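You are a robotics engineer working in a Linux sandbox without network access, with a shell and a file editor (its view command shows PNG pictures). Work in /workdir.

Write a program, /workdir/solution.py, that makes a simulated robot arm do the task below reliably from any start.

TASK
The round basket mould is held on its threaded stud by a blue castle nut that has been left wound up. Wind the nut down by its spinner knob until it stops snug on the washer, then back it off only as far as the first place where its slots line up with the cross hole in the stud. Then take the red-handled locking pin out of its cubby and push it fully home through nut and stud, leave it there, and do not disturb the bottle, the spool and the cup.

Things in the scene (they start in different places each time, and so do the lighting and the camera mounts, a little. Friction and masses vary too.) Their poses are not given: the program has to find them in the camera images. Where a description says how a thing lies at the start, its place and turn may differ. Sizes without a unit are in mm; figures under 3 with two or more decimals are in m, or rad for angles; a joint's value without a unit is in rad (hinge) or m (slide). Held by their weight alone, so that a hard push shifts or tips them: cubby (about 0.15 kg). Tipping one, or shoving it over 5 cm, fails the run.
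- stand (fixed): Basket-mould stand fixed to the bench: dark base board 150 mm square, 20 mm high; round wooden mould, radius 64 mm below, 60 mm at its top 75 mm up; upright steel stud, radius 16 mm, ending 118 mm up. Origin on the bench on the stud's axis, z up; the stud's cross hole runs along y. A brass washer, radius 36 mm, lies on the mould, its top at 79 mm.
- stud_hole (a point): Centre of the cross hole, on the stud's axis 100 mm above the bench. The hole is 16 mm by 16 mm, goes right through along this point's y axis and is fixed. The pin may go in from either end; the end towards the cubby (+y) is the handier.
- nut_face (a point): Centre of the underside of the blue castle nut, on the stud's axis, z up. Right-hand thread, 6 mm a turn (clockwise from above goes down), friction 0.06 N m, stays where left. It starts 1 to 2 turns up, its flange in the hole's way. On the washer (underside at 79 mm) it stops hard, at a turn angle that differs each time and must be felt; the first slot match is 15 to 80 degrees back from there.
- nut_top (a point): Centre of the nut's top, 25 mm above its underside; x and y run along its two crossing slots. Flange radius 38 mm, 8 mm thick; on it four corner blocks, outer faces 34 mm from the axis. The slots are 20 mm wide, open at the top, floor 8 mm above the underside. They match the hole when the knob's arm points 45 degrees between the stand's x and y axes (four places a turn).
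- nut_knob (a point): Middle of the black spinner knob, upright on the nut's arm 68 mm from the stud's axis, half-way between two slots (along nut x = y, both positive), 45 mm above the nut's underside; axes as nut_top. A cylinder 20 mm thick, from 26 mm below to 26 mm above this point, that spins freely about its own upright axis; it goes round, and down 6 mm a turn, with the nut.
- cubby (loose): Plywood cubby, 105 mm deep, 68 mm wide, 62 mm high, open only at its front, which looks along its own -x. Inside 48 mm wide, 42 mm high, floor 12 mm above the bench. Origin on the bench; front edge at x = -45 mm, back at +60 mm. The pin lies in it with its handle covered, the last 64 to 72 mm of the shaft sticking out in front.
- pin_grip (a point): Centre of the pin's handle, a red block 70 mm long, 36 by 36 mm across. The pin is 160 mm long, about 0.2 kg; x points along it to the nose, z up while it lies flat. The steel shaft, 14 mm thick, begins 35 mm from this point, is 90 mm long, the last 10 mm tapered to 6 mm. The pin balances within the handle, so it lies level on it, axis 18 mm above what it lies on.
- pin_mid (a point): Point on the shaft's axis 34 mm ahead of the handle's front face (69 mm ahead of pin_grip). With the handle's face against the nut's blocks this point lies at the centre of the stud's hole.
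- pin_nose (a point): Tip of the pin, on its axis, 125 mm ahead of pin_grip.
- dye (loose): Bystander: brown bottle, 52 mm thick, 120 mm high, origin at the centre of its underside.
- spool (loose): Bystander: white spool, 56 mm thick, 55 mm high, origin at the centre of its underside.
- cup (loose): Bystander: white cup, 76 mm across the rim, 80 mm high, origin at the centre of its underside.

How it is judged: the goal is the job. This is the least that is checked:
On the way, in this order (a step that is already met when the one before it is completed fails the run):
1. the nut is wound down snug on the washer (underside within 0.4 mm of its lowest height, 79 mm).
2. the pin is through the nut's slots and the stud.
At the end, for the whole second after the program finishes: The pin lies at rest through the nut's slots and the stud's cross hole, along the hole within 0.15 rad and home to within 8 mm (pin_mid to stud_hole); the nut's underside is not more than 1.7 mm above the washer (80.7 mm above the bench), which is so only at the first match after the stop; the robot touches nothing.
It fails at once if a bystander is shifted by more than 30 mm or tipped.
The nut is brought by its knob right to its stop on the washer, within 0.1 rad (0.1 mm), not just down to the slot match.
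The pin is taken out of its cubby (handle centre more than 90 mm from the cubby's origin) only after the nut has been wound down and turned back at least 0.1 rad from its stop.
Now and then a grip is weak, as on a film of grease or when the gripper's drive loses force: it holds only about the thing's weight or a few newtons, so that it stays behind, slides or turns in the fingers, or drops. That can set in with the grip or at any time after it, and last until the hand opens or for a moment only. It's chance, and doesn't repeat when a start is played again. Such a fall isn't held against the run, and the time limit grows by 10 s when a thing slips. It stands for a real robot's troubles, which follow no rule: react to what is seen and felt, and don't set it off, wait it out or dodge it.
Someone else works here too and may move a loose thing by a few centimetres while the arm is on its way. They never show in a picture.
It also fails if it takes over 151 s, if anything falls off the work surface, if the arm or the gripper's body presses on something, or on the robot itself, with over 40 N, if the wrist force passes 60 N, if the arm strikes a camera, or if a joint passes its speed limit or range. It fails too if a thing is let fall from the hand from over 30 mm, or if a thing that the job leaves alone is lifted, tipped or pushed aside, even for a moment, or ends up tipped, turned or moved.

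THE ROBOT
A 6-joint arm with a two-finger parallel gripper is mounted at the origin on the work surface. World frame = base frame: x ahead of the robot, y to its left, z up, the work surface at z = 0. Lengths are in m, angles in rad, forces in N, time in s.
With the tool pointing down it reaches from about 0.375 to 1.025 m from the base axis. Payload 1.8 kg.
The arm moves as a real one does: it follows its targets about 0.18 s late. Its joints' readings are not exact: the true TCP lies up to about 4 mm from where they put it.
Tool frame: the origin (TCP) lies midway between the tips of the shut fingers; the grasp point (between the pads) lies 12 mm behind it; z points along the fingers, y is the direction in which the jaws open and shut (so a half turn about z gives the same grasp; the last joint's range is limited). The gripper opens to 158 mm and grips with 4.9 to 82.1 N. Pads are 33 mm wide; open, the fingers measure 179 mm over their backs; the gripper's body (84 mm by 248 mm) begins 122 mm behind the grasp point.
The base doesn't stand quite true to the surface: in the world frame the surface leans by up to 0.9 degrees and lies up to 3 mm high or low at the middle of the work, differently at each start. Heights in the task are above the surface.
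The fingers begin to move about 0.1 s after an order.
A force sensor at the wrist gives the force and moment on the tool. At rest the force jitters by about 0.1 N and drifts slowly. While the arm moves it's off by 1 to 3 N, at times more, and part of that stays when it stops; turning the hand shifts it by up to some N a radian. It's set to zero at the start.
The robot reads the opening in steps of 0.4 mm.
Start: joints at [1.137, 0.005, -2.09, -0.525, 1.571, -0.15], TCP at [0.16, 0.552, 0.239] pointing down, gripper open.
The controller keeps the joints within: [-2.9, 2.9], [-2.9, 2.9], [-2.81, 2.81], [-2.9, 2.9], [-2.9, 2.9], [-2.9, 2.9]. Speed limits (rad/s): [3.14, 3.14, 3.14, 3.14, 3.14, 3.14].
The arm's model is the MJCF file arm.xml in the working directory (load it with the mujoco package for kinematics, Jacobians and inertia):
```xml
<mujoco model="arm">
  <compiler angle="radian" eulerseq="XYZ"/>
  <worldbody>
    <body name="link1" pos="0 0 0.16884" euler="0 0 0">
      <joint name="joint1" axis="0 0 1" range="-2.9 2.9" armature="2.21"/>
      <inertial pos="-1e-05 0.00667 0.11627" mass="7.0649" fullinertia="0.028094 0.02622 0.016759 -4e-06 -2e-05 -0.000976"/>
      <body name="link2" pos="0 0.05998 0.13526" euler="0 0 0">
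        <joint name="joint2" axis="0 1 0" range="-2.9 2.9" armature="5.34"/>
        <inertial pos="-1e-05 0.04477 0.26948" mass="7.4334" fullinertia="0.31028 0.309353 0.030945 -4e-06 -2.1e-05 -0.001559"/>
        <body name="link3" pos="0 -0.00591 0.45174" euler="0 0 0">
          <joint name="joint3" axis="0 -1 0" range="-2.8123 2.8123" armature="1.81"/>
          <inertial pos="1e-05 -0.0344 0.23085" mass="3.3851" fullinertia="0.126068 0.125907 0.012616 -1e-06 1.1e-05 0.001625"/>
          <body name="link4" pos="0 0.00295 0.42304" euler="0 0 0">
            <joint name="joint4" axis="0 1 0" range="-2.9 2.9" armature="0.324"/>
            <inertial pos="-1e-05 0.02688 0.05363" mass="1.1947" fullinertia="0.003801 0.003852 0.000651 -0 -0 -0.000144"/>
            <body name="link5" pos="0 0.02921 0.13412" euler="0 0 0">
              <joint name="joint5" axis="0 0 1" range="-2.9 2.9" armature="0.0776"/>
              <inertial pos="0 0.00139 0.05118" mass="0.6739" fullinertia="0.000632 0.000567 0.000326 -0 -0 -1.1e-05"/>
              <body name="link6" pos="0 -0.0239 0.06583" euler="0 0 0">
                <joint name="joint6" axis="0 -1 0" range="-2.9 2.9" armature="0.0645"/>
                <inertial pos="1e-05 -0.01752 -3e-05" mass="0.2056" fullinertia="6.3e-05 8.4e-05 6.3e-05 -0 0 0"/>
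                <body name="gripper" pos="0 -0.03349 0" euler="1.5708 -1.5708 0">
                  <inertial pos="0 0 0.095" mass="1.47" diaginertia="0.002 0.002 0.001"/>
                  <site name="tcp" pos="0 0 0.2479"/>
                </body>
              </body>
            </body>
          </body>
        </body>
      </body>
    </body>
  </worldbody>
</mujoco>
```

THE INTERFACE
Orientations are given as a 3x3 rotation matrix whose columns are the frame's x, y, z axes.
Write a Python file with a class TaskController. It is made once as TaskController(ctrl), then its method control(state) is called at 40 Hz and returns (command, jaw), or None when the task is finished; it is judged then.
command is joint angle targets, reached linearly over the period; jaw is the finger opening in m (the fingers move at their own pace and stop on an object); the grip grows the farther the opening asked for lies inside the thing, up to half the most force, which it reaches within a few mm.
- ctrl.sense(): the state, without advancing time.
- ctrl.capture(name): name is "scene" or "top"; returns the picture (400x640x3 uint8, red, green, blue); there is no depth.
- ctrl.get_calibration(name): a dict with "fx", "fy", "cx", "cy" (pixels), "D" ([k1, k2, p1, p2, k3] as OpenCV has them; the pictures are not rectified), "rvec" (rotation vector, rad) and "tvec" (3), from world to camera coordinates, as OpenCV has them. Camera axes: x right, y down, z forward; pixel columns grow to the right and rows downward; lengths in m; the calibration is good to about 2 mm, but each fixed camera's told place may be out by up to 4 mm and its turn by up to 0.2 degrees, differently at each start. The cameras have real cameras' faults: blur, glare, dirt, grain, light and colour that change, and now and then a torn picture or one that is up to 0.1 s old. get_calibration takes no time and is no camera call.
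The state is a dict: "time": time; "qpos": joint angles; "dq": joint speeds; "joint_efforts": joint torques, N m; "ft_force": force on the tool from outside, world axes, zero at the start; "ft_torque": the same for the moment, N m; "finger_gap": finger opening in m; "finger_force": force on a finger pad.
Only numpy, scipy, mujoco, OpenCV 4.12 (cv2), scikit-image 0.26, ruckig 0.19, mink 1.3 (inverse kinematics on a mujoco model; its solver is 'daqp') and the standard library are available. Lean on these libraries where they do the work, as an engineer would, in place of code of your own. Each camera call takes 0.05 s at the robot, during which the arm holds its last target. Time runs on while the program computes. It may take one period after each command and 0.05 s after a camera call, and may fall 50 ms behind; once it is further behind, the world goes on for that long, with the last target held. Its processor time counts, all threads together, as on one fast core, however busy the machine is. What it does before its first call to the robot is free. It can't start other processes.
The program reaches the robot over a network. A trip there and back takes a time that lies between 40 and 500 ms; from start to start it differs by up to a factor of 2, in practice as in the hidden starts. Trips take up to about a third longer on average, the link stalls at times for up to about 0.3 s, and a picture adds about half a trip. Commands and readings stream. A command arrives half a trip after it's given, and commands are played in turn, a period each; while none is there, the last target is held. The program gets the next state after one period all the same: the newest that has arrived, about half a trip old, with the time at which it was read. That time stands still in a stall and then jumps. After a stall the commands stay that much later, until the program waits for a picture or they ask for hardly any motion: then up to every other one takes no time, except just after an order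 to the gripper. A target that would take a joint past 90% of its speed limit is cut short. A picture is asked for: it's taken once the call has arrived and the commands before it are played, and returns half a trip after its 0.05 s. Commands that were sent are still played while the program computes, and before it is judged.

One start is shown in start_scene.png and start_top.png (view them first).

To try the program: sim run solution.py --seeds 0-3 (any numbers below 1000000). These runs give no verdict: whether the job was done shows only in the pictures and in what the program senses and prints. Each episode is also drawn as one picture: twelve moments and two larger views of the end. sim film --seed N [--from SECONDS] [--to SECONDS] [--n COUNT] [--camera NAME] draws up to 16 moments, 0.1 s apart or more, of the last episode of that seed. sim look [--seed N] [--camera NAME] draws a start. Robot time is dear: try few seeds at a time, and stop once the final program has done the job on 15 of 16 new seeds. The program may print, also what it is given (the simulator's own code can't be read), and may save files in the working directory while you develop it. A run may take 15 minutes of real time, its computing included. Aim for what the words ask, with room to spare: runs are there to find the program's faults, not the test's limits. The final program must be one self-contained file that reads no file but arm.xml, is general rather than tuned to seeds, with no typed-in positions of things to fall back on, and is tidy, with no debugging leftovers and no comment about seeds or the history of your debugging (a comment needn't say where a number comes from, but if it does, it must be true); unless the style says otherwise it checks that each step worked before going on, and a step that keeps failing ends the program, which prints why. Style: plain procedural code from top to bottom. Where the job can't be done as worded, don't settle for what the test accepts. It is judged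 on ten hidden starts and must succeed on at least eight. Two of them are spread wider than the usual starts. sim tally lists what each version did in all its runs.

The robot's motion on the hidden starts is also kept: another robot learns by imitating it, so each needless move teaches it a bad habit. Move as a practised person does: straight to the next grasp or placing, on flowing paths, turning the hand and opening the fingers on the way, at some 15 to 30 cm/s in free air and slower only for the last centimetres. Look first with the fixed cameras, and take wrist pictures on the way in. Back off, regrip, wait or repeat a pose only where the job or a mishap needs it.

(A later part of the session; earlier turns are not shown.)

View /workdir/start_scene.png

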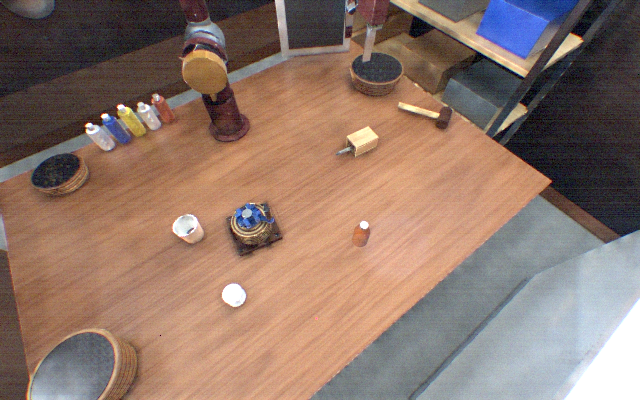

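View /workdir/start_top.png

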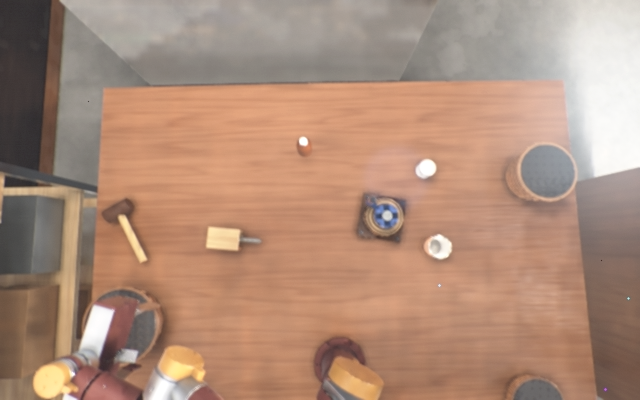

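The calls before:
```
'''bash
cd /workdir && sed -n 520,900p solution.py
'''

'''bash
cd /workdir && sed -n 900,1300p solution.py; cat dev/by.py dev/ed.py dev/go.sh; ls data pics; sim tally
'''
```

```text
        cubby, share = find_cubby(views, distance_from(stand[:2]) > 0.15, np.radians(np.arange(0, 360, 12)))
        if share > 0.4:
            arm.camera_offset = dict(zip(CAMERAS, offsets))
            stand[4] = np.clip(stand[4], NUT_SEAT_Z + THREAD_PITCH, NUT_SEAT_Z + 2 * THREAD_PITCH)
            scene = SimpleNamespace(stand=stand, cubby=cubby, eye=views[-1].eye)
            scene.bystanders = find_bystanders(views, open_bench(scene))
            return scene
    raise GiveUp("the stand and the cubby were not both found in the pictures")


def open_bench(scene):
    shaft_xy = scene.cubby[:2] + 0.085 * unit(scene.cubby[2])
    return (distance_from(scene.stand[:2]) > 0.085) & (distance_from(scene.cubby[:2]) > 0.075) & (distance_from(shaft_xy) > 0.040)


def update_cubby(scene, views):
    """Looks for the cubby near where it was; returns how far it has moved."""
    facings = scene.cubby[2] + np.radians(np.arange(-24, 25, 12))
    fits = fit_cubby(views, scene.cubby), find_cubby(views, distance_from(scene.cubby[:2]) < 0.09, facings)
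    cubby, share = max(fits, key=lambda fit: fit[1])
    moved = np.linalg.norm(cubby[:2] - scene.cubby[:2])
    if share < (0.2 if moved < 0.006 else 0.4):
        raise Mishap("the cubby is not to be seen")
    scene.cubby = cubby
    return moved


def update_bystanders(scene, view):
    """Follows a bystander whose white top is in view but no longer where it was."""
    for i, (xy, radius, top) in enumerate(scene.bystanders):
        z, size = (top, 0.014) if top > HOLE_Z else (0.062, 0.032)
        score = spots(plan_view(view, z)[..., 2], size)
        near = best_cell(score * open_bench(scene) * (distance_from(xy) < 0.06))
        u, v = project(view, at_height(xy, z)).astype(int)
        if view.clear[v, u] and sample(score, xy[None])[0] < 0.4 * sample(score, near[None])[0]:
            scene.bystanders[i] = near, radius, top


# ---------------------------------------------------------------- room for the pin and the hand

def box_distance(points, xy, yaw, half_size):
    outside = np.abs((points - xy) @ turn(yaw)) - half_size
    return np.linalg.norm(np.maximum(outside, 0), axis=-1) + np.minimum(outside.max(-1), 0)


def room(scene, handle_xy, heading, grip_ahead, height, ignore=""):
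    """Least clearance of a level pin, and of the hand that holds it `grip_ahead` of the handle's centre,
    for arrays of places and headings. `height` is that of the pin's axis."""
    def spread(local):
        along, across = np.array(local).T
        c, s = np.cos(heading)[..., None], np.sin(heading)[..., None]
        return handle_xy[..., None, :] + np.stack([along * c - across * s, along * s + across * c], axis=-1)

    pin = spread([(x, y) for x in (-0.035, 0, 0.035) for y in (-0.018, 0.018)]
                 + [(x, y) for x in (0.060, 0.082, 0.104, 0.125) for y in (-0.007, 0.007)])
    fingers = spread([(grip_ahead + x, y) for x in (-0.017, 0.017) for y in (-0.034, 0.034)])
    both = np.concatenate([pin, fingers], axis=-2)
    centre, knob = scene.stand[:2], scene.stand[:2] + KNOB_ORBIT * unit(scene.stand[3])
    gaps = [np.linalg.norm(both - xy, axis=-1) - radius for xy, radius, top in scene.bystanders if top > height - 0.025]
    if height < HOLE_Z:
        body = spread([(grip_ahead + x, y) for x in (-0.042, 0.042) for y in np.linspace(-0.124, 0.124, 13)]
                      + [(grip_ahead + x, y) for x in (0.065, 0.090) for y in (-0.018, 0.018)])
        gaps.append(np.linalg.norm(both - centre, axis=-1) - 0.064)
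        gaps.append(box_distance(fingers if height > 0.030 else both, centre, scene.stand[2], 0.075))
        gaps.append(np.linalg.norm(body - knob, axis=-1) - 0.012)
        if ignore != "cubby":
            gaps.append(box_distance(both, scene.cubby[:2] - 0.0075 * unit(scene.cubby[2]), scene.cubby[2], [0.0525, 0.034]))
    elif ignore != "nut":
        gaps += [np.linalg.norm(both - centre, axis=-1) - 0.036, np.linalg.norm(both - knob, axis=-1) - 0.014]
    return np.min([gap.min(-1) for gap in gaps], axis=0)


def choose_side(scene):
    """Direction from the stud to the end of the hole that the pin goes in by: +y, unless something is in the way."""
    sides = scene.stand[2] + np.array([np.pi / 2, -np.pi / 2])
    reach = np.linspace(PIN_SEATED, PIN_NOSE + 0.060, 8)
    rooms = [room(scene, scene.stand[:2] + np.outer(reach, unit(side)), np.full(8, side + np.pi), -HANDLE_GRIP_BACK, HOLE_Z, "nut").min()
             for side in sides]
    return sides[0] if rooms[0] > min(0.012, rooms[1]) else sides[1]


def choose_rest(scene, from_xy, from_heading, grip_ahead, slide):
    """Where to lay the pin down: (handle's place, heading, cost). Close in front of the hole is best, as the
    bench there tells the hole's height. With `slide` the way there is low and has to be free too."""
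    side = scene.stand[2] + np.pi / 2 if slide else scene.side
    ideal = scene.stand[:2] + (PIN_NOSE + 0.095) * unit(side)
    x, y, skew = (a.ravel() for a in np.meshgrid(np.arange(-0.12, 0.13, 0.02), np.arange(-0.20, 0.21, 0.02), np.arange(-1.2, 1.3, 0.2)))
    xy, heading = ideal + np.c_[x, y] @ turn(side).T, side + np.pi + skew
    swing = wrap(heading - from_heading)
    cost = np.hypot(x, y) + 0.08 * np.abs(skew) + 0.6 * np.linalg.norm(xy - from_xy, axis=1) + 0.05 * np.abs(swing)
    free = np.minimum(room(scene, xy, heading, grip_ahead, PIN_AXIS_Z), room(scene, xy, heading, -HANDLE_GRIP_BACK, PIN_AXIS_Z))
    cost += 50 * np.maximum(0.012 - free, 0) + (np.linalg.norm(xy, axis=1) < 0.40)
    best = np.argsort(cost)[:150]
    xy, heading, swing, cost = xy[best], heading[best], swing[best], cost[best]
    if slide:
        start, end = from_xy + grip_ahead * unit(from_heading), xy + grip_ahead * unit(heading).T
        for u in (0.15, 0.3, 0.5, 0.7, 0.85):
            along = from_heading + u * swing
            free = room(scene, start + u * (end - start) - grip_ahead * unit(along).T, along, grip_ahead, CUBBY_FLOOR + PIN_AXIS_Z)
            cost += 30 * np.maximum(0.008 - free, 0)
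    k = np.argmin(cost)
    return xy[k], from_heading + swing[k], cost[k]


def plan_draw(scene, pin, grip_ahead):
    """The pin's way out of the cubby as (handle's places, headings), and its resting place. Where the stand
    is too near for a straight pull, the nose swings aside as the handle's end comes out."""
    facing = scene.cubby[2]
    end = pin[:2] - HANDLE_HALF * unit(pin[3])
    depth = max(CUBBY_FRONT - (end - scene.cubby[:2]) @ unit(facing), 0)
    plans = []
    for swing in (0, -0.2, 0.2, -0.4, 0.4, -0.6, 0.6):
        pulled = np.linspace(0, depth + 0.014 + 0.018 * abs(swing), 24)
        heading = pin[3] + swing * np.clip((pulled - depth + 0.050) / (pulled[-1] - depth + 0.050), 0, 1) ** 2
        xy = end + np.outer(pulled, unit(facing)) + HANDLE_HALF * unit(heading).T
        free = room(scene, xy, heading, grip_ahead, CUBBY_FLOOR + PIN_AXIS_Z + 0.001, "cubby").min()
        rest = choose_rest(scene, xy[-1], heading[-1], grip_ahead, slide=True)
        plans.append((rest[2] + 0.2 * abs(swing) + 100 * max(0.010 - free, 0), xy, heading, rest))
        if plans[0][0] < 0.25:
            break
    return min(plans, key=lambda plan: plan[0])[1:]


# ---------------------------------------------------------------- moving the arm

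def hand_rotation(yaw):
    c, s = np.cos(yaw), np.sin(yaw)
    return np.array([[c, s, 0], [s, -c, 0], [0, 0, -1.0]])


def hand_pose(q):
    KINEMATICS.update(q)
    tcp = KINEMATICS.data.site("tcp")
    return np.r_[tcp.xpos, bearing(tcp.xmat[[0, 3]])]


def hand_yaw(arm, direction, xy):
    """Of the two yaws that give the same grasp, the nearer one that keeps the last joint well in range."""
    nearest = arm.pose[3] + wrap(direction - arm.pose[3], np.pi)
    twist = nearest - bearing(xy)
    return nearest if abs(twist) < 2.3 else nearest - np.sign(twist) * np.pi


def send(arm, pose):
    """One control period: commands the pose and takes in the next state."""
    arm.pose = np.array(pose, float)
    KINEMATICS.update(arm.q)
    TCP_TASK.set_target(mink.SE3.from_rotation_and_translation(mink.SO3.from_matrix(hand_rotation(pose[3])), arm.pose[:3]))
    for _ in range(2):
        KINEMATICS.integrate_inplace(mink.solve_ik(KINEMATICS, [TCP_TASK], 1.0, "daqp", damping=1e-6, limits=[]), 1.0)
    arm.q = np.clip(KINEMATICS.q, MODEL.jnt_range[:, 0] + 0.03, MODEL.jnt_range[:, 1] - 0.03)
    arm.state = yield arm.q, arm.jaw
    arm.at = hand_pose(arm.state["qpos"])
    arm.force += 0.5 * (arm.state["ft_force"] - arm.force)
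    arm.squeeze += 0.4 * (arm.state["finger_force"] - arm.squeeze)


def watch(arm, force_limit):
    """Raises a Mishap on a knock or when what is held is lost."""
    if np.linalg.norm(arm.force) > force_limit:
        raise Mishap("the hand met something")
    if arm.held and (abs(arm.state["finger_gap"] - arm.held) > 0.004 or arm.squeeze < 1):
        raise Mishap("the grip slipped")
    if arm.must_stay_level and arm.state["finger_force"] < 30:
        raise Mishap("the grip went slack, so the pin may have turned in it")


def profile(length, speed):
    """Shares of a smooth move of this length, one for each period."""
    if length < 1e-5:
        return np.ones(1)
    move, trajectory = ruckig.InputParameter(1), ruckig.Trajectory(1)
    move.target_position, move.max_velocity, move.max_acceleration, move.max_jerk = [length], [speed], [0.7], [4.0]
    ruckig.Ruckig(1).calculate(move, trajectory)
    times = np.arange(1, int(trajectory.duration / PERIOD) + 2) * PERIOD
    return np.array([trajectory.at_time(min(t, trajectory.duration))[0][0] for t in times]) / length


def route(start, legs):
    """Poses along legs of (pose, speed, blend). A leg sets in when the one before has `blend` left to go."""
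    steps, begin, here = np.zeros((2000, 4)), 0, np.array(start)
    for pose, speed, blend in legs:
        change = pose - here
        length = max(np.linalg.norm(change[:3]), 0.18 * abs(change[3]))
        shares = profile(length, speed)
        steps[begin:begin + len(shares)] += np.outer(np.diff(shares, prepend=0), change)
        begin, here = begin + np.argmax((1 - shares) * length <= blend + 1e-9), np.array(pose)
    return start + np.cumsum(steps[:np.flatnonzero(np.r_[1, steps[1:].any(1)])[-1] + 1], axis=0)


def follow(arm, poses, force_limit=KNOCK_FORCE):
    for pose in poses:
        yield from send(arm, pose)
        watch(arm, force_limit)


def travel(arm, *legs, force_limit=KNOCK_FORCE):
    yield from follow(arm, route(arm.pose, legs), force_limit)


def hold(arm, seconds):
    for _ in range(round(seconds / PERIOD)):
        yield from send(arm, arm.pose)


def raised(pose, z):
    return np.r_[pose[:2], z, pose[3]]


def across(arm, goal, z, blend):
    """Legs that take the hand to above the goal at height z, bending round the robot's base if need be."""
    legs = [(raised(arm.pose, z), LIFT_SPEED, 0.022)] if arm.pose[2] < z - 0.01 else []
    middle = (raised(arm.pose, max(z, arm.pose[2])) + raised(goal, z)) / 2
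    radius = np.linalg.norm(middle[:2])
    if radius < 0.38 and np.linalg.norm((goal - arm.pose)[:2]) > 0.3:
        middle[:2] *= 0.40 / radius
        legs.append((middle, FREE_SPEED, 0.08))
    return legs + [(raised(goal, z), FREE_SPEED, blend)]


def over(arm, goal):
    """Legs to above a grasp: at the present height if it is close by, else over everything on the bench."""
    near = np.linalg.norm((goal - arm.pose)[:2]) < (0.12 if arm.pose[2] > 0.135 else 0.06) and arm.pose[2] > goal[2] + 0.035
    return across(arm, goal, arm.pose[2] if near else OVER_STAND, 0.03 if arm.pose[2] > 0.135 or not near else 0.01)


def down_to(goal):
    return [(raised(goal, goal[2] + 0.022), 0.20, 0.012), (goal, NEAR_SPEED, 0)]


def grip(arm, width, what, squeeze=0.008, firm=35):
    """Closes on a thing, once more if the grip is slack. The time the fingers take to report is a
    measure of the feedback's delay."""
    yield from hold(arm, 0.1)
    for _ in range(3):
        arm.jaw, closed = width - squeeze, 0
        for tick in range(round(3 / PERIOD)):
            yield from follow(arm, [arm.pose], 40)
            gap = arm.state["finger_gap"]
            if gap < width - 0.004:
                raise Mishap(f"the fingers missed the {what}")
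            closed += gap < width * 1.15
            if closed > 1 and arm.state["finger_force"] > firm:
                arm.held, arm.delay = gap, np.clip(tick * PERIOD, 0.5, 0.9)
                return
            if closed > 12:
                break
        if not closed:
            break
        yield from reopen(arm, width + 0.016)
    raise Mishap(f"no firm grip on the {what}")


def let_go(arm, opening):
    arm.jaw, arm.held, arm.must_stay_level = opening, None, False
    yield from hold(arm, 0.2)


def reopen(arm, opening):
    """Lets go for a new grip at the same place, and waits until the fingers report it."""
    yield from let_go(arm, opening)
    for _ in range(round(2 / PERIOD)):
        if arm.state["finger_gap"] > opening - 0.006:
            return
        yield from send(arm, arm.pose)


def give_way(arm):
    """After a mishap: takes the target back to the hand if it presses on something, and lets the reports catch up."""
    arm.held, arm.must_stay_level = None, False
    for _ in range(2):
        if np.linalg.norm(arm.force) > 12:
            yield from send(arm, np.r_[arm.at[:3] + 0.0001 * arm.force, arm.pose[3]])
        yield from hold(arm, arm.delay)
        if np.linalg.norm(arm.force) < 12:
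            return


def feeling_speed(arm, ahead, lead):
    """Speed of a target that is `ahead` of the reported position and is to stay within `lead` of it.
    It creeps on a little beyond that, which frees a joint that sticks."""
    return 0.85 * lead / arm.delay * np.interp(ahead / lead, [0.85, 1.0, 1.2, 1.3], [1, 0.5, 0.5, 0])


# ---------------------------------------------------------------- the nut

def knob_pose(orbit, angle, speed=0.0):
    """Hand pose that holds the knob with its arm at this angle; wider at speed, as the lagging arm cuts the curve."""
    return np.r_[orbit.centre + (KNOB_ORBIT + 0.08 * speed ** 2) * unit(angle), orbit.z + THREAD_PITCH * angle / (2 * np.pi), orbit.yaw]


def track_orbit(arm, orbit):
    """Kalman update of the circle that the knob makes the hand follow; returns the knob's angle.
    The knob may creep along the pads, but not across them."""
    radial = arm.at[:2] - orbit.centre
    error = np.linalg.norm(radial) - KNOB_ORBIT
    radial /= np.linalg.norm(radial)
    orbit.doubt += 0.00005 ** 2 * np.outer(unit(orbit.yaw), unit(orbit.yaw))
    gain = orbit.doubt @ radial / (radial @ orbit.doubt @ radial + 0.003 ** 2)
    orbit.centre += gain * error
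    orbit.doubt -= np.outer(gain, radial @ orbit.doubt)
    orbit.angle += wrap(bearing(arm.at[:2] - orbit.centre) - orbit.angle)
    return orbit.angle


def take_knob(arm, scene):
    """Grips the knob with the jaws across the hole, as they will be on the pin."""
    centre, yaw, crank, nut_z = scene.stand[:2], *scene.stand[2:]
    orbit = SimpleNamespace(centre=centre.copy(), doubt=0.005 ** 2 * np.eye(2), angle=crank,
                            yaw=hand_yaw(arm, yaw + np.pi / 2, centre), z=nut_z + KNOB_GRIP_Z - THREAD_PITCH * crank / (2 * np.pi))
    goal = knob_pose(orbit, crank)
    arm.jaw = 0.052
    yield from travel(arm, *across(arm, goal, OVER_STAND, 0.02), *down_to(goal))
    # A light grip lets the pads creep, so the stiff arm does not fight the thread.
    yield from grip(arm, 0.020, "knob", squeeze=0.0010 if arm.retrying else 0.0005, firm=6)
    orbit.z += arm.at[2] - goal[2]
    return orbit


def wind_down(arm, scene, orbit):
    """Cranks clockwise until the stop is felt and returns its angle; briskly as far as the stop cannot come."""
    target, safe, speed, usual = orbit.angle, scene.safe_angle, 0.0, 1.0
    for _ in range(round(70 / PERIOD)):
        angle = scene.stand[3] = track_orbit(arm, orbit)
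        drag = arm.force[:2] @ unit(angle + np.pi / 2)
        if drag > (10 if angle < safe + 0.3 else 25):
            return angle
        watch(arm, 50)
        if angle < safe - 2.5 * np.pi:
            break
        usual += 0.6 * PERIOD * (drag - usual)
        wanted = feeling_speed(arm, (min(angle, safe) - target) * KNOB_ORBIT, WIND_LEAD)
        if angle < safe:
            wanted *= drag - usual < 2.5
            orbit.z += PERIOD * 0.00006 * arm.force[2]
        wanted = min(0.11, np.sqrt(wanted ** 2 + 0.2 * max(target - safe, 0) * KNOB_ORBIT))
        speed = min(wanted, speed + 0.12 * PERIOD)
        target -= speed * PERIOD / KNOB_ORBIT
        yield from send(arm, knob_pose(orbit, target, speed))
    raise GiveUp("no stop was felt in winding the nut down")


def turn_to(arm, scene, orbit, goal):
    """Brings the knob's arm to the goal angle. The last correction goes by the knob's place across
    the jaws, which a slip along the pads cannot falsify."""
    start = orbit.angle
    trim = 0.02 * np.sign(goal - start)
    for share in profile(abs(goal - start) * KNOB_ORBIT, NEAR_SPEED):
        yield from follow(arm, [knob_pose(orbit, start + share * (goal + trim - start))], 58)
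    jaws, still = unit(orbit.yaw + np.pi / 2), 0
    for tick in range(round(6 / PERIOD)):
        before = arm.at
        yield from follow(arm, [knob_pose(orbit, goal + trim)], 58)
        error = (knob_pose(orbit, goal) - arm.at)[:2] @ jaws / (KNOB_ORBIT * unit(goal + np.pi / 2) @ jaws)
        scene.stand[3] = orbit.angle = goal - np.clip(error, -0.5, 0.5)
        still = still + 1 if np.linalg.norm((arm.at - before)[:2]) < 0.0002 else 0
        if abs(error) < 0.04 and still > 1:
            return
        if still > 3 and tick * PERIOD > arm.delay:
            trim += 1.2 * PERIOD * np.clip(error, -0.06, 0.06)
    raise Mishap("the nut did not come to the slot match")


def set_nut(arm, scene):
    """Winds the nut to its stop, unless that has been felt already, and turns it back to the first match."""
    orbit = yield from take_knob(arm, scene)
    if scene.match is None:
        stop = yield from wind_down(arm, scene, orbit)
        if stop > scene.safe_angle + 0.3:
            raise Mishap("the nut stuck on its way down")
        scene.match = stop + 0.12 + (scene.stand[2] + np.pi / 4 - stop - 0.12) % (np.pi / 2)
        scene.stand[4] = NUT_SEAT_Z + THREAD_PITCH * (scene.match - stop) / (2 * np.pi)
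        # The circle gives the stud's place across the jaws better than the cameras do.
        jaws = unit(orbit.yaw + np.pi / 2)
        correction = jaws * (jaws @ (orbit.centre - scene.stand[:2]))
        scene.stand[:2] += correction
        scene.cubby[:2] += correction
        scene.bystanders = [(xy + correction, radius, top) for xy, radius, top in scene.bystanders]
        arm.camera_offset = {name: offset - correction for name, offset in arm.camera_offset.items()}
    yield from turn_to(arm, scene, orbit, scene.match)
    yield from let_go(arm, 0.044)
```

```text
    yield from let_go(arm, 0.044)


def set_nut_with_retries(arm, scene):
    for _ in range(5):
        try:
            yield from set_nut(arm, scene)
            return
        except Mishap as mishap:
            print(f"At the nut: {mishap}; trying again.")
            arm.retrying = True
        yield from give_way(arm)
        yield from let_go(arm, 0.052)
        beside = np.r_[scene.stand[:2] + 0.11 * unit(scene.stand[2] + np.pi / 2), OVER_STAND, arm.pose[3]]
        yield from travel(arm, *across(arm, beside, OVER_STAND, 0), force_limit=58)
        scene.stand[3] = find_knob(look(arm, *CAMERAS), scene.stand, 1.2)
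    raise GiveUp("the nut could not be wound down and brought to the slot match")


# ---------------------------------------------------------------- the pin

def pin_in_cubby(cubby):
    heading = cubby[2] + cubby[5]
    return np.r_[cubby[:2] + turn(cubby[2]) @ cubby[3:5] - PIN_NOSE * unit(heading), CUBBY_FLOOR + PIN_AXIS_Z, heading, 0]


def pin_in_hole(scene, short):
    return np.r_[scene.stand[:2] + (PIN_SEATED + short) * unit(scene.side), HOLE_Z - PIN_SEATED * PIN_SAG, scene.side + np.pi, 0]


def short_of_home(scene, pin):
    return (pin[:2] - scene.stand[:2]) @ unit(scene.side) - PIN_SEATED


def pin_state(scene, pin):
    """One of "covered", "flat", "askew", "in hole" and "home"."""
    end = pin[:2] - HANDLE_HALF * pin_axis(pin)[:2]
    depth, beside = (end - scene.cubby[:2]) @ turn(scene.cubby[2])
    if -0.070 < depth < CUBBY_FRONT + 0.002 and abs(beside) < 0.028 and pin[2] < 0.050:
        return "covered"
    ahead, beside = (scene.stand[:2] - pin[:2]) @ turn(pin[3])
    if pin[2] > 0.075 and 0 < ahead < PIN_NOSE + 0.006 and abs(beside) < 0.012 and abs(wrap(pin[3] - scene.side - np.pi)) < 0.2:
        return "home" if scene.felt_home and short_of_home(scene, pin) < SEEN_HOME else "in hole"
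    return "flat" if pin[2] < PIN_AXIS_Z + 0.006 and pin[4] == 0 else "askew"


def shaft_grasp(arm, scene, pin):
    """Hand pose on the bare shaft, near the cubby's front, and how far ahead of the handle's centre that is."""
    front = CUBBY_FRONT - (pin[:2] - scene.cubby[:2]) @ unit(scene.cubby[2])
    ahead = max(front + 0.028, HANDLE_HALF + 0.026)
    point = pin[:3] + ahead * pin_axis(pin)
    return np.r_[point[:2], max(point[2] - SHAFT_DEPTH, 0.007), hand_yaw(arm, pin[3], point[:2])], ahead


def handle_grasp(arm, scene, pin):
    """Hand pose on the handle; higher if a finger would come down on the stand."""
    point = pin[:3] - HANDLE_GRIP_BACK * pin_axis(pin)
    fingers = rectangle(point[:2], pin[3], -0.017, 0.017, -0.042, 0.042)
    z = point[2] - HANDLE_DEPTH
    if box_distance(fingers, scene.stand[:2], scene.stand[2], 0.075).min() < 0.003:
        z = max(z, 0.026)
    if np.linalg.norm(fingers - scene.stand[:2], axis=1).min() < 0.062:
        z = max(z, 0.081)
    return np.r_[point[:2], z, hand_yaw(arm, pin[3], point[:2])]


def go_to_cubby(arm, scene):
    """Brings the hand near the pin's shaft, just out of the scene camera's way. A picture from there shows whether
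    the slots are in line and whether anything has been moved; if it shows a surprise, both cameras look again."""
    goal, _ = shaft_grasp(arm, scene, pin_in_cubby(scene.cubby))
    jaws = unit(goal[3] + np.pi / 2)
    goal[:2] -= 0.050 * jaws * np.sign(jaws @ (scene.eye[:2] - goal[:2]))
    yield from travel(arm, *across(arm, goal, OVER_STAND - 0.010, 0.06), (raised(goal, 0.140), FREE_SPEED, 0))
    for cameras in (("scene",), CAMERAS, CAMERAS):
        views = look(arm, *cameras)
        try:
            scene.stand[3] = find_knob(views, scene.stand, 0.3)
            moved = update_cubby(scene, views)
        except Mishap:
            continue
        if len(views) > 1 or (moved < 0.006 and abs(scene.stand[3] - scene.match) < MATCH_TOLERANCE):
            update_bystanders(scene, views[-1])
            return
    raise GiveUp("the nut or the cubby is not to be seen any more")


def see_laid_pin(arm, scene, expected):
    """Lets go, rises to just over the handle and returns the pin as seen from there."""
    yield from let_go(arm, 0.060)
    above = np.r_[handle_grasp(arm, scene, expected)[:2], 0.060, arm.pose[3]]
    yield from travel(arm, (raised(arm.pose, 0.060), LIFT_SPEED, 0.03), (above, FREE_SPEED, 0), force_limit=45)
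    for _ in range(2):
        views = look(arm, "scene")
        pin = find_laid_pin(views, scene, expected)
        if pin is not None and pin_state(scene, pin) == "flat":
            if arm.retrying:
                scene.stand[3] = find_knob(views, scene.stand, 0.4)
            return pin
    raise Mishap("the pin does not lie where it was put")


def draw_pin(arm, scene, pin):
    """Draws the pin out by its shaft and, in the same sweep, lays it on the bench near the stand."""
    goal, ahead = shaft_grasp(arm, scene, pin)
    places, headings, (rest, rest_heading, _) = plan_draw(scene, pin, ahead)
    arm.jaw = 0.044
    yield from travel(arm, *over(arm, goal), *down_to(goal))
    yield from grip(arm, 0.014, "shaft")
    twist = goal[3] - pin[3]
    way = np.c_[places + ahead * unit(headings).T, np.full(len(places), goal[2] + 0.003), headings + twist]
    way[0] = goal
    laid = np.r_[rest + ahead * unit(rest_heading), PIN_AXIS_Z - SHAFT_DEPTH + 0.001, rest_heading + twist]
    glide = min(0.030 / np.linalg.norm((laid - way[-1])[:2]), 0.5)
    way = np.vstack([way, raised(laid + glide * (way[-1] - laid), way[-1, 2]), laid])
    run = np.r_[0, np.cumsum(np.hypot(np.linalg.norm(np.diff(way[:, :3], axis=0), axis=1), 0.12 * np.diff(way[:, 3])))]
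    poses = np.array([np.interp(profile(run[-1], LIFT_SPEED) * run[-1], run, column) for column in way.T]).T
    yield from follow(arm, uniform_filter1d(np.vstack([poses, np.tile(laid, (4, 1))]), 7, axis=0, mode="nearest"))
    return (yield from see_laid_pin(arm, scene, np.r_[rest, PIN_AXIS_Z, rest_heading, 0]))


def take_handle(arm, scene, pin):
    goal = handle_grasp(arm, scene, pin)
    arm.jaw = 0.062 if pin[2] < 0.075 else 0.054
    yield from travel(arm, *over(arm, goal), *down_to(goal))
    yield from grip(arm, 0.036, "handle")
    arm.pin_twist, arm.pin_rest_z = goal[3] - pin[3], goal[2] - pin[2] + resting_height(pin)


def square_grip(arm):
    """The handle can lock askew between the pads, which shows as a wider gap; turns the hand until it is square."""
    way, last = 1, np.inf
    for _ in range(4):
        skew = (arm.held - 0.036) / PAD_WIDTH
        if skew < 0.012:
            return
        way, last = (-way if skew > last else way), skew
        yield from reopen(arm, 0.052)
        yield from travel(arm, (arm.pose + [0, 0, 0, way * skew], NEAR_SPEED, 0))
        yield from grip(arm, 0.036, "handle")


def holding_pose(arm, handle_xy, heading, z):
    """Hand pose that puts the pin, held by its handle, at this place."""
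    xy = handle_xy - HANDLE_GRIP_BACK * unit(heading)
    return np.r_[xy, z, bearing(xy) + wrap(heading + arm.pin_twist - bearing(xy))]


def hole_pose(arm, scene, nose_out, z):
    """Hand pose with the pin in line with the hole and its nose `nose_out` from the stud's axis."""
    return holding_pose(arm, scene.stand[:2] + (nose_out + PIN_NOSE) * unit(scene.side), scene.side + np.pi, z)


def free_at_hole_height(arm, scene, goal):
    poses = np.linspace(arm.pose, goal, 16)
    headings = poses[:, 3] - arm.pin_twist
    return room(scene, poses[:, :2] + HANDLE_GRIP_BACK * unit(headings).T, headings, -HANDLE_GRIP_BACK, HOLE_Z).min() > 0.010


def carry_to_hole(arm, scene):
    """Lifts the pin by the hole's height above the bench that it lay on, and brings its nose before the slot."""
    goal = hole_pose(arm, scene, 0.050, arm.at[2] + HOLE_Z - PIN_AXIS_Z)
    arm.must_stay_level = True
    if free_at_hole_height(arm, scene, goal):
        yield from travel(arm, (raised(arm.pose, goal[2]), LIFT_SPEED, 0.018), (goal, FREE_SPEED, 0))
    else:
        yield from travel(arm, *across(arm, goal, OVER_STAND, 0.008), *down_to(goal))


def push_in(arm, scene):
    """Pushes the pin along the hole, giving way sideways and in height, until something stops it.
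    Returns how far short of home that is, and whether it was a hard stop."""
    line = hole_pose(arm, scene, 0, arm.pose[2])
    inward, sideways = -unit(scene.side), unit(scene.side + np.pi / 2)
    home = PIN_NOSE - PIN_SEATED
    start = target = (arm.pose - line)[:2] @ inward
    speed, drift, zero, pushes = 0.0, np.zeros(2), None, []
    for _ in range(round(20 / PERIOD)):
        depth = (arm.at - line)[:2] @ inward
        off_line = np.array([(arm.at - line)[:2] @ sideways, arm.at[2] - line[2]])
        arrived = zero is not None or (np.abs(off_line).max() < 0.005 and abs(depth - start) < 0.012)
        if arrived and (zero is None or depth < -0.042):
            zero = arm.force.copy() if zero is None else zero + 0.2 * (arm.force - zero)
        force = arm.force - (zero if arrived else arm.force)
        pushes.append((depth, -force[:2] @ inward))
        rise = pushes[-1][1] - next((push for at, push in reversed(pushes) if at < depth - 0.003), 0)
        felt = rise > (15 if -0.026 < depth < 0 else 8)
        if felt or pushes[-1][1] > 22 or (arrived and depth > home + 0.009):
            break
        arm.must_stay_level &= not arrived or depth < -0.022
        watch(arm, 45)
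        load = np.array([force[:2] @ sideways, force[2]])
        drift += PERIOD * np.array([0.0003, 0.0001]) * (load - np.clip(load, -2.5, 2.5))
        if arrived and -0.046 < depth < -0.018 and np.linalg.norm(force) < 2.5:
            drift -= PERIOD * 0.6 * off_line
        wanted = feeling_speed(arm, target - (max(depth, start) if arrived else start), PUSH_LEAD)
        wanted *= np.interp(target - home, [-0.008, 0.002], [1, 0.4])
        speed += np.clip(wanted - speed, -0.5 * PERIOD, 0.15 * PERIOD)
        target = min(target + speed * PERIOD, home + 0.022)
        yield from send(arm, line + np.r_[target * inward + drift[0] * sideways, drift[1], 0])
    yield from send(arm, arm.pose + np.r_[min(depth - target, 0) * inward, 0, 0])
    return home - depth, felt


def insert_pin(arm, scene):
    """Pushes the pin through the stud; if the nose misses the hole, tries a little higher and a little lower."""
    z = arm.pose[2]
    for retry in (0.005, -0.004, None):
        short, felt = yield from push_in(arm, scene)
        scene.felt_home = felt and short < 0.015
        if short < 0.032:
            return
        if retry is None or short > 0.079:
            raise Mishap("the pin does not go into the hole")
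        print("The nose missed the hole; trying at another height.")
        yield from travel(arm, (hole_pose(arm, scene, 0.028, arm.pose[2]), NEAR_SPEED, 0.003),
                          (hole_pose(arm, scene, 0.028, z + retry), NEAR_SPEED, 0), force_limit=58)
        yield from hold(arm, arm.delay)


def leave_pin(arm, scene):
    """Lets go, rises, and returns the pin as seen in the hole."""
    yield from hold(arm, 0.4)
    yield from let_go(arm, 0.054)
    clear = raised(arm.pose, OVER_STAND)
    yield from travel(arm, (clear, 0.12, 0.04), (clear + np.r_[0.02 * unit(scene.side), 0, 0], FREE_SPEED, 0), force_limit=58)
    short = find_depth(look(arm, "scene"), scene)
    if short is None or short > SEEN_HOME:
        short = find_depth(look(arm, *CAMERAS), scene)
    if short is None:
        raise Mishap("the pin is not seen in the hole")
    return pin_in_hole(scene, short)


def lay_down(arm, scene):
    """Lays the pin, held by its handle, on a free place. Should its nose hang down, the bench levels it;
    backing away while that presses lets the nose slide."""
    heading = arm.pose[3] - arm.pin_twist
    xy = arm.pose[:2] + HANDLE_GRIP_BACK * unit(heading)
    goal = raised(arm.pose, max(arm.pin_rest_z, 0.002) + 0.007)
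    arm.held = None
    if room(scene, xy, np.array(heading), -HANDLE_GRIP_BACK, PIN_AXIS_Z) < 0.006:
        xy, heading, _ = choose_rest(scene, xy, heading, -HANDLE_GRIP_BACK, slide=False)
        goal = holding_pose(arm, xy, heading, goal[2])
        direct = arm.pose[2] > HOLE_Z - 0.030 and free_at_hole_height(arm, scene, goal)
        yield from travel(arm, *across(arm, goal, max(arm.pose[2], HOLE_Z - HANDLE_DEPTH) if direct else OVER_STAND, 0), force_limit=45)
    back, zero = np.zeros(4), arm.force[2]
    for pose in route(arm.pose, [(raised(goal, min(arm.pose[2], 0.130)), LIFT_SPEED, 0.01), (goal, 0.05, 0)]):
        if arm.force[2] - zero > 8 and np.linalg.norm(back) < 0.015:
            back[:2] -= 0.03 * PERIOD * unit(heading)
        yield from follow(arm, [pose + back], 45)
    yield from hold(arm, 0.1)
    return (yield from see_laid_pin(arm, scene, np.r_[xy + back[:2], PIN_AXIS_Z, heading, 0]))


def recover_pin(arm, scene):
    """After a mishap: lays the pin down if it is still in the hand, or else makes way for the cameras and finds it."""
    yield from give_way(arm)
    if arm.jaw < 0.036 and 0.034 < arm.state["finger_gap"] < 0.042:
        beside, nose_out = (arm.at[:2] - scene.stand[:2]) @ turn(scene.side - np.pi / 2) - [0, PIN_NOSE + HANDLE_GRIP_BACK]
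        at_hole = abs(beside) < 0.015 and abs(arm.at[2] - HOLE_Z) < 0.025 and nose_out < 0.075
        if at_hole and -0.020 < nose_out < 0.045:
            yield from travel(arm, (hole_pose(arm, scene, 0.080, arm.pose[2]), NEAR_SPEED, 0), force_limit=58)
        if not at_hole or nose_out > -0.020:
            return (yield from lay_down(arm, scene))
    yield from let_go(arm, max(arm.state["finger_gap"] + 0.016, 0.044) if arm.jaw < 0.040 else arm.jaw)
    aside = np.r_[0.43 * unit(bearing(scene.stand) - 0.4), 0.24, arm.pose[3]]
    aside[3] = bearing(aside) + np.clip(aside[3] - bearing(aside), -2.3, 2.3)
    yield from travel(arm, *across(arm, aside, aside[2], 0), force_limit=58)
    views = look(arm, *CAMERAS)
    short = find_depth(views, scene)
    if short is not None:
        return pin_in_hole(scene, short)
    scene.stand[3] = find_knob(views, scene.stand, 0.4)
    update_cubby(scene, views)
    pin = find_pin(views, scene)
    return pin_in_cubby(scene.cubby) if pin is None else pin


def advance_pin(arm, scene, pin):
    """Takes the pin one stage further, and returns it as seen afterwards."""
    state = pin_state(scene, pin)
    if state == "askew":
        yield from take_handle(arm, scene, pin)
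        return (yield from lay_down(arm, scene))
    if state != "in hole" and abs(scene.stand[3] - scene.match) > MATCH_TOLERANCE:
        print("The slots are not in line; turning the nut again.")
        yield from set_nut_with_retries(arm, scene)
    if state == "covered":
        return (yield from draw_pin(arm, scene, pin))
    yield from take_handle(arm, scene, pin)
    if state == "flat":
        yield from square_grip(arm)
        yield from carry_to_hole(arm, scene)
    yield from insert_pin(arm, scene)
    return (yield from leave_pin(arm, scene))


def bring_pin_home(arm, scene):
    pin, mishaps = pin_in_cubby(scene.cubby), 0
    for _ in range(16):
        try:
            pin = yield from recover_pin(arm, scene) if pin is None else advance_pin(arm, scene, pin)
            if pin_state(scene, pin) == "home":
                return
        except Mishap as mishap:
            pin, mishaps, arm.retrying = None, mishaps + 1, True
            if mishaps > 6:
                raise GiveUp(f"the pin keeps going wrong, last because {mishap}")
            print(f"With the pin: {mishap}; trying again.")
    raise GiveUp("the pin could not be brought home")


# ---------------------------------------------------------------- the job

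def job(ctrl, state):
    pose = hand_pose(state["qpos"])
    arm = SimpleNamespace(ctrl=ctrl, state=state, q=np.array(state["qpos"]), pose=pose, at=pose, force=np.zeros(3), squeeze=0.0,
                          jaw=state["finger_gap"], held=None, must_stay_level=False, pin_twist=0.0, pin_rest_z=0.0, delay=0.9,
                          retrying=False, camera_offset={name: np.zeros(2) for name in CAMERAS})
    try:
        scene = survey(arm)
        # The nut starts at least one turn above its stop.
        scene.safe_angle, scene.match = scene.stand[3] - 2 * np.pi + 0.05, None
        yield from set_nut_with_retries(arm, scene)
        yield from go_to_cubby(arm, scene)
        scene.side, scene.felt_home = choose_side(scene), False
        yield from bring_pin_home(arm, scene)
        print("Done: the nut is set and the pin is home.")
    except (GiveUp, Mishap) as reason:
        print(f"Stopped: {reason}.")


class TaskController:
    def __init__(self, ctrl):
        self.ctrl, self.steps = ctrl, None

    def control(self, state):
        if self.steps is None:
            self.steps = job(self.ctrl, state)
            return next(self.steps, None)
        try:
            return self.steps.send(state)
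        except StopIteration:
            return None
import sys; sys.path.insert(0,'dev')
from vp import *
T=[]
for s in sys.argv[1:]:
    P,E=pickle.load(open(f'data/pics{s}.pkl','rb')); V=views(s,0)
    sc=SimpleNamespace(stand=[e for e in E if e[0]=='find_stand'][0][2][0],cubby=[e for e in E if e[0]=='find_cubby'][0][2][0])
    b=find_bystanders(V,open_bench(sc)); print(s,[x[0].round(3).tolist() for x in b])
    im=[]
    for v in V:
        i=v.image.copy()
        for xy,r,z in b: cv2.circle(i,project(v,np.r_[xy,z-.01]).astype(int),14,(0,255,0) if z<.1 else (0,255,255))
        im.append(i[80:340,140:540])
    T.append(np.vstack(im))
T+=[T[0]*0]*(-len(T)%4); save([T[i:i+4] for i in range(0,len(T),4)])
s=open('/workdir/solution.py').read()
def rep(a,b):
    global s
    assert s.count(a)==1,(s.count(a),a); s=s.replace(a,b)
def between(a,b,new):
    global s
    i=s.index(a); j=s.index(b,i); s=s[:i]+new+s[j:]
def done(): open('/workdir/solution.py','w').write(s)
cd /workdir; cat solution.py dev/hook.py $EXTRA > dev/x.py
for s in "$@"; do sim run dev/x.py --seeds $s | grep -v '^1 run'; mv data/new_log.pkl data/log$s.pkl; mv data/new_pics.pkl data/pics$s.pkl; done
data:
log.pkl
log0.pkl
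log1.pkl
log11.pkl
log2.pkl
log3.pkl
log4.pkl
log5.pkl
log6.pkl
log6a.pkl
log7.pkl
log8.pkl
log9.pkl
pics0.pkl
pics1.pkl
pics11.pkl
pics2.pkl
pics3.pkl
pics4.pkl
pics5.pkl
pics6.pkl
pics6a.pkl
pics7.pkl
pics8.pkl
pics9.pkl
picsA.pkl
picsB.pkl
s0.pkl
s1.pkl
s10.pkl
s11.pkl
s2.pkl
s3.pkl
s4.pkl
s5.pkl
s6.pkl
s7.pkl
s8.pkl
s9.pkl

pics:
all_scene.png
all_top.png
film_13_1.png
film_14_1.png
film_15_0.png
film_16_8.png
film_17_11.png
film_18_6.png
film_19_6.png
film_20_6.png
film_21_2.png
film_22_9.png
film_23_4.png
film_24_2.png
film_25_3.png
film_26_3.png
film_27_3.png
film_28_9.png
film_29_8.png
film_30_9.png
film_31_8.png
film_32_5.png
film_33_7.png
looks.png
o.png
p.png
p2.png
p3.png
part_0_1.png
za.png
zb.png
versions 1-6: 18 runs
version 7, dev/x.py: 1 runs, on seeds 6; peak wrist force 3 N, highest fall 0 mm, largest shift of a thing to be left alone 0 mm
version 8, dev/x.py: 1 runs, on seeds 6; peak wrist force 31 N, highest fall 0 mm, largest shift of a thing to be left alone 0 mm
version 9, dev/x.py: 3 runs, on seeds 2,4,9; peak wrist force 37 N, highest fall 4 mm, largest shift of a thing to be left alone 6 mm
version 10, dev/x.py: 2 runs, on seeds 2-3; peak wrist force 36 N, highest fall 4 mm, largest shift of a thing to be left alone 0 mm
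version 11, dev/x.py: 1 runs, on seeds 3; peak wrist force 32 N, highest fall 2 mm, largest shift of a thing to be left alone 0 mm
version 12, dev/x.py: 1 runs, on seeds 3; peak wrist force 33 N, highest fall 1 mm, largest shift of a thing to be left alone 0 mm
version 13, dev/x.py: 1 runs, on seeds 9; peak wrist force 26 N, highest fall 4 mm, largest shift of a thing to be left alone 22 mm
version 14, dev/x.py: 1 runs, on seeds 8; peak wrist force 32 N, highest fall 37 mm, largest shift of a thing to be left alone 0 mm
version 15, dev/x.py: 1 runs, on seeds 9; peak wrist force 24 N, highest fall 2 mm, largest shift of a thing to be left alone 20 mm
version 16, dev/x.py: 1 runs, on seeds 8; peak wrist force 31 N, highest fall 46 mm, largest shift of a thing to be left alone 0 mm
version 17, dev/x.py: 1 runs, on seeds 5; peak wrist force 32 N, highest fall 6 mm, largest shift of a thing to be left alone 2 mm
version 18, dev/x.py: 1 runs, on seeds 7; peak wrist force 35 N, highest fall 2 mm, largest shift of a thing to be left alone 0 mm
The program as it stands hasn't run.
```

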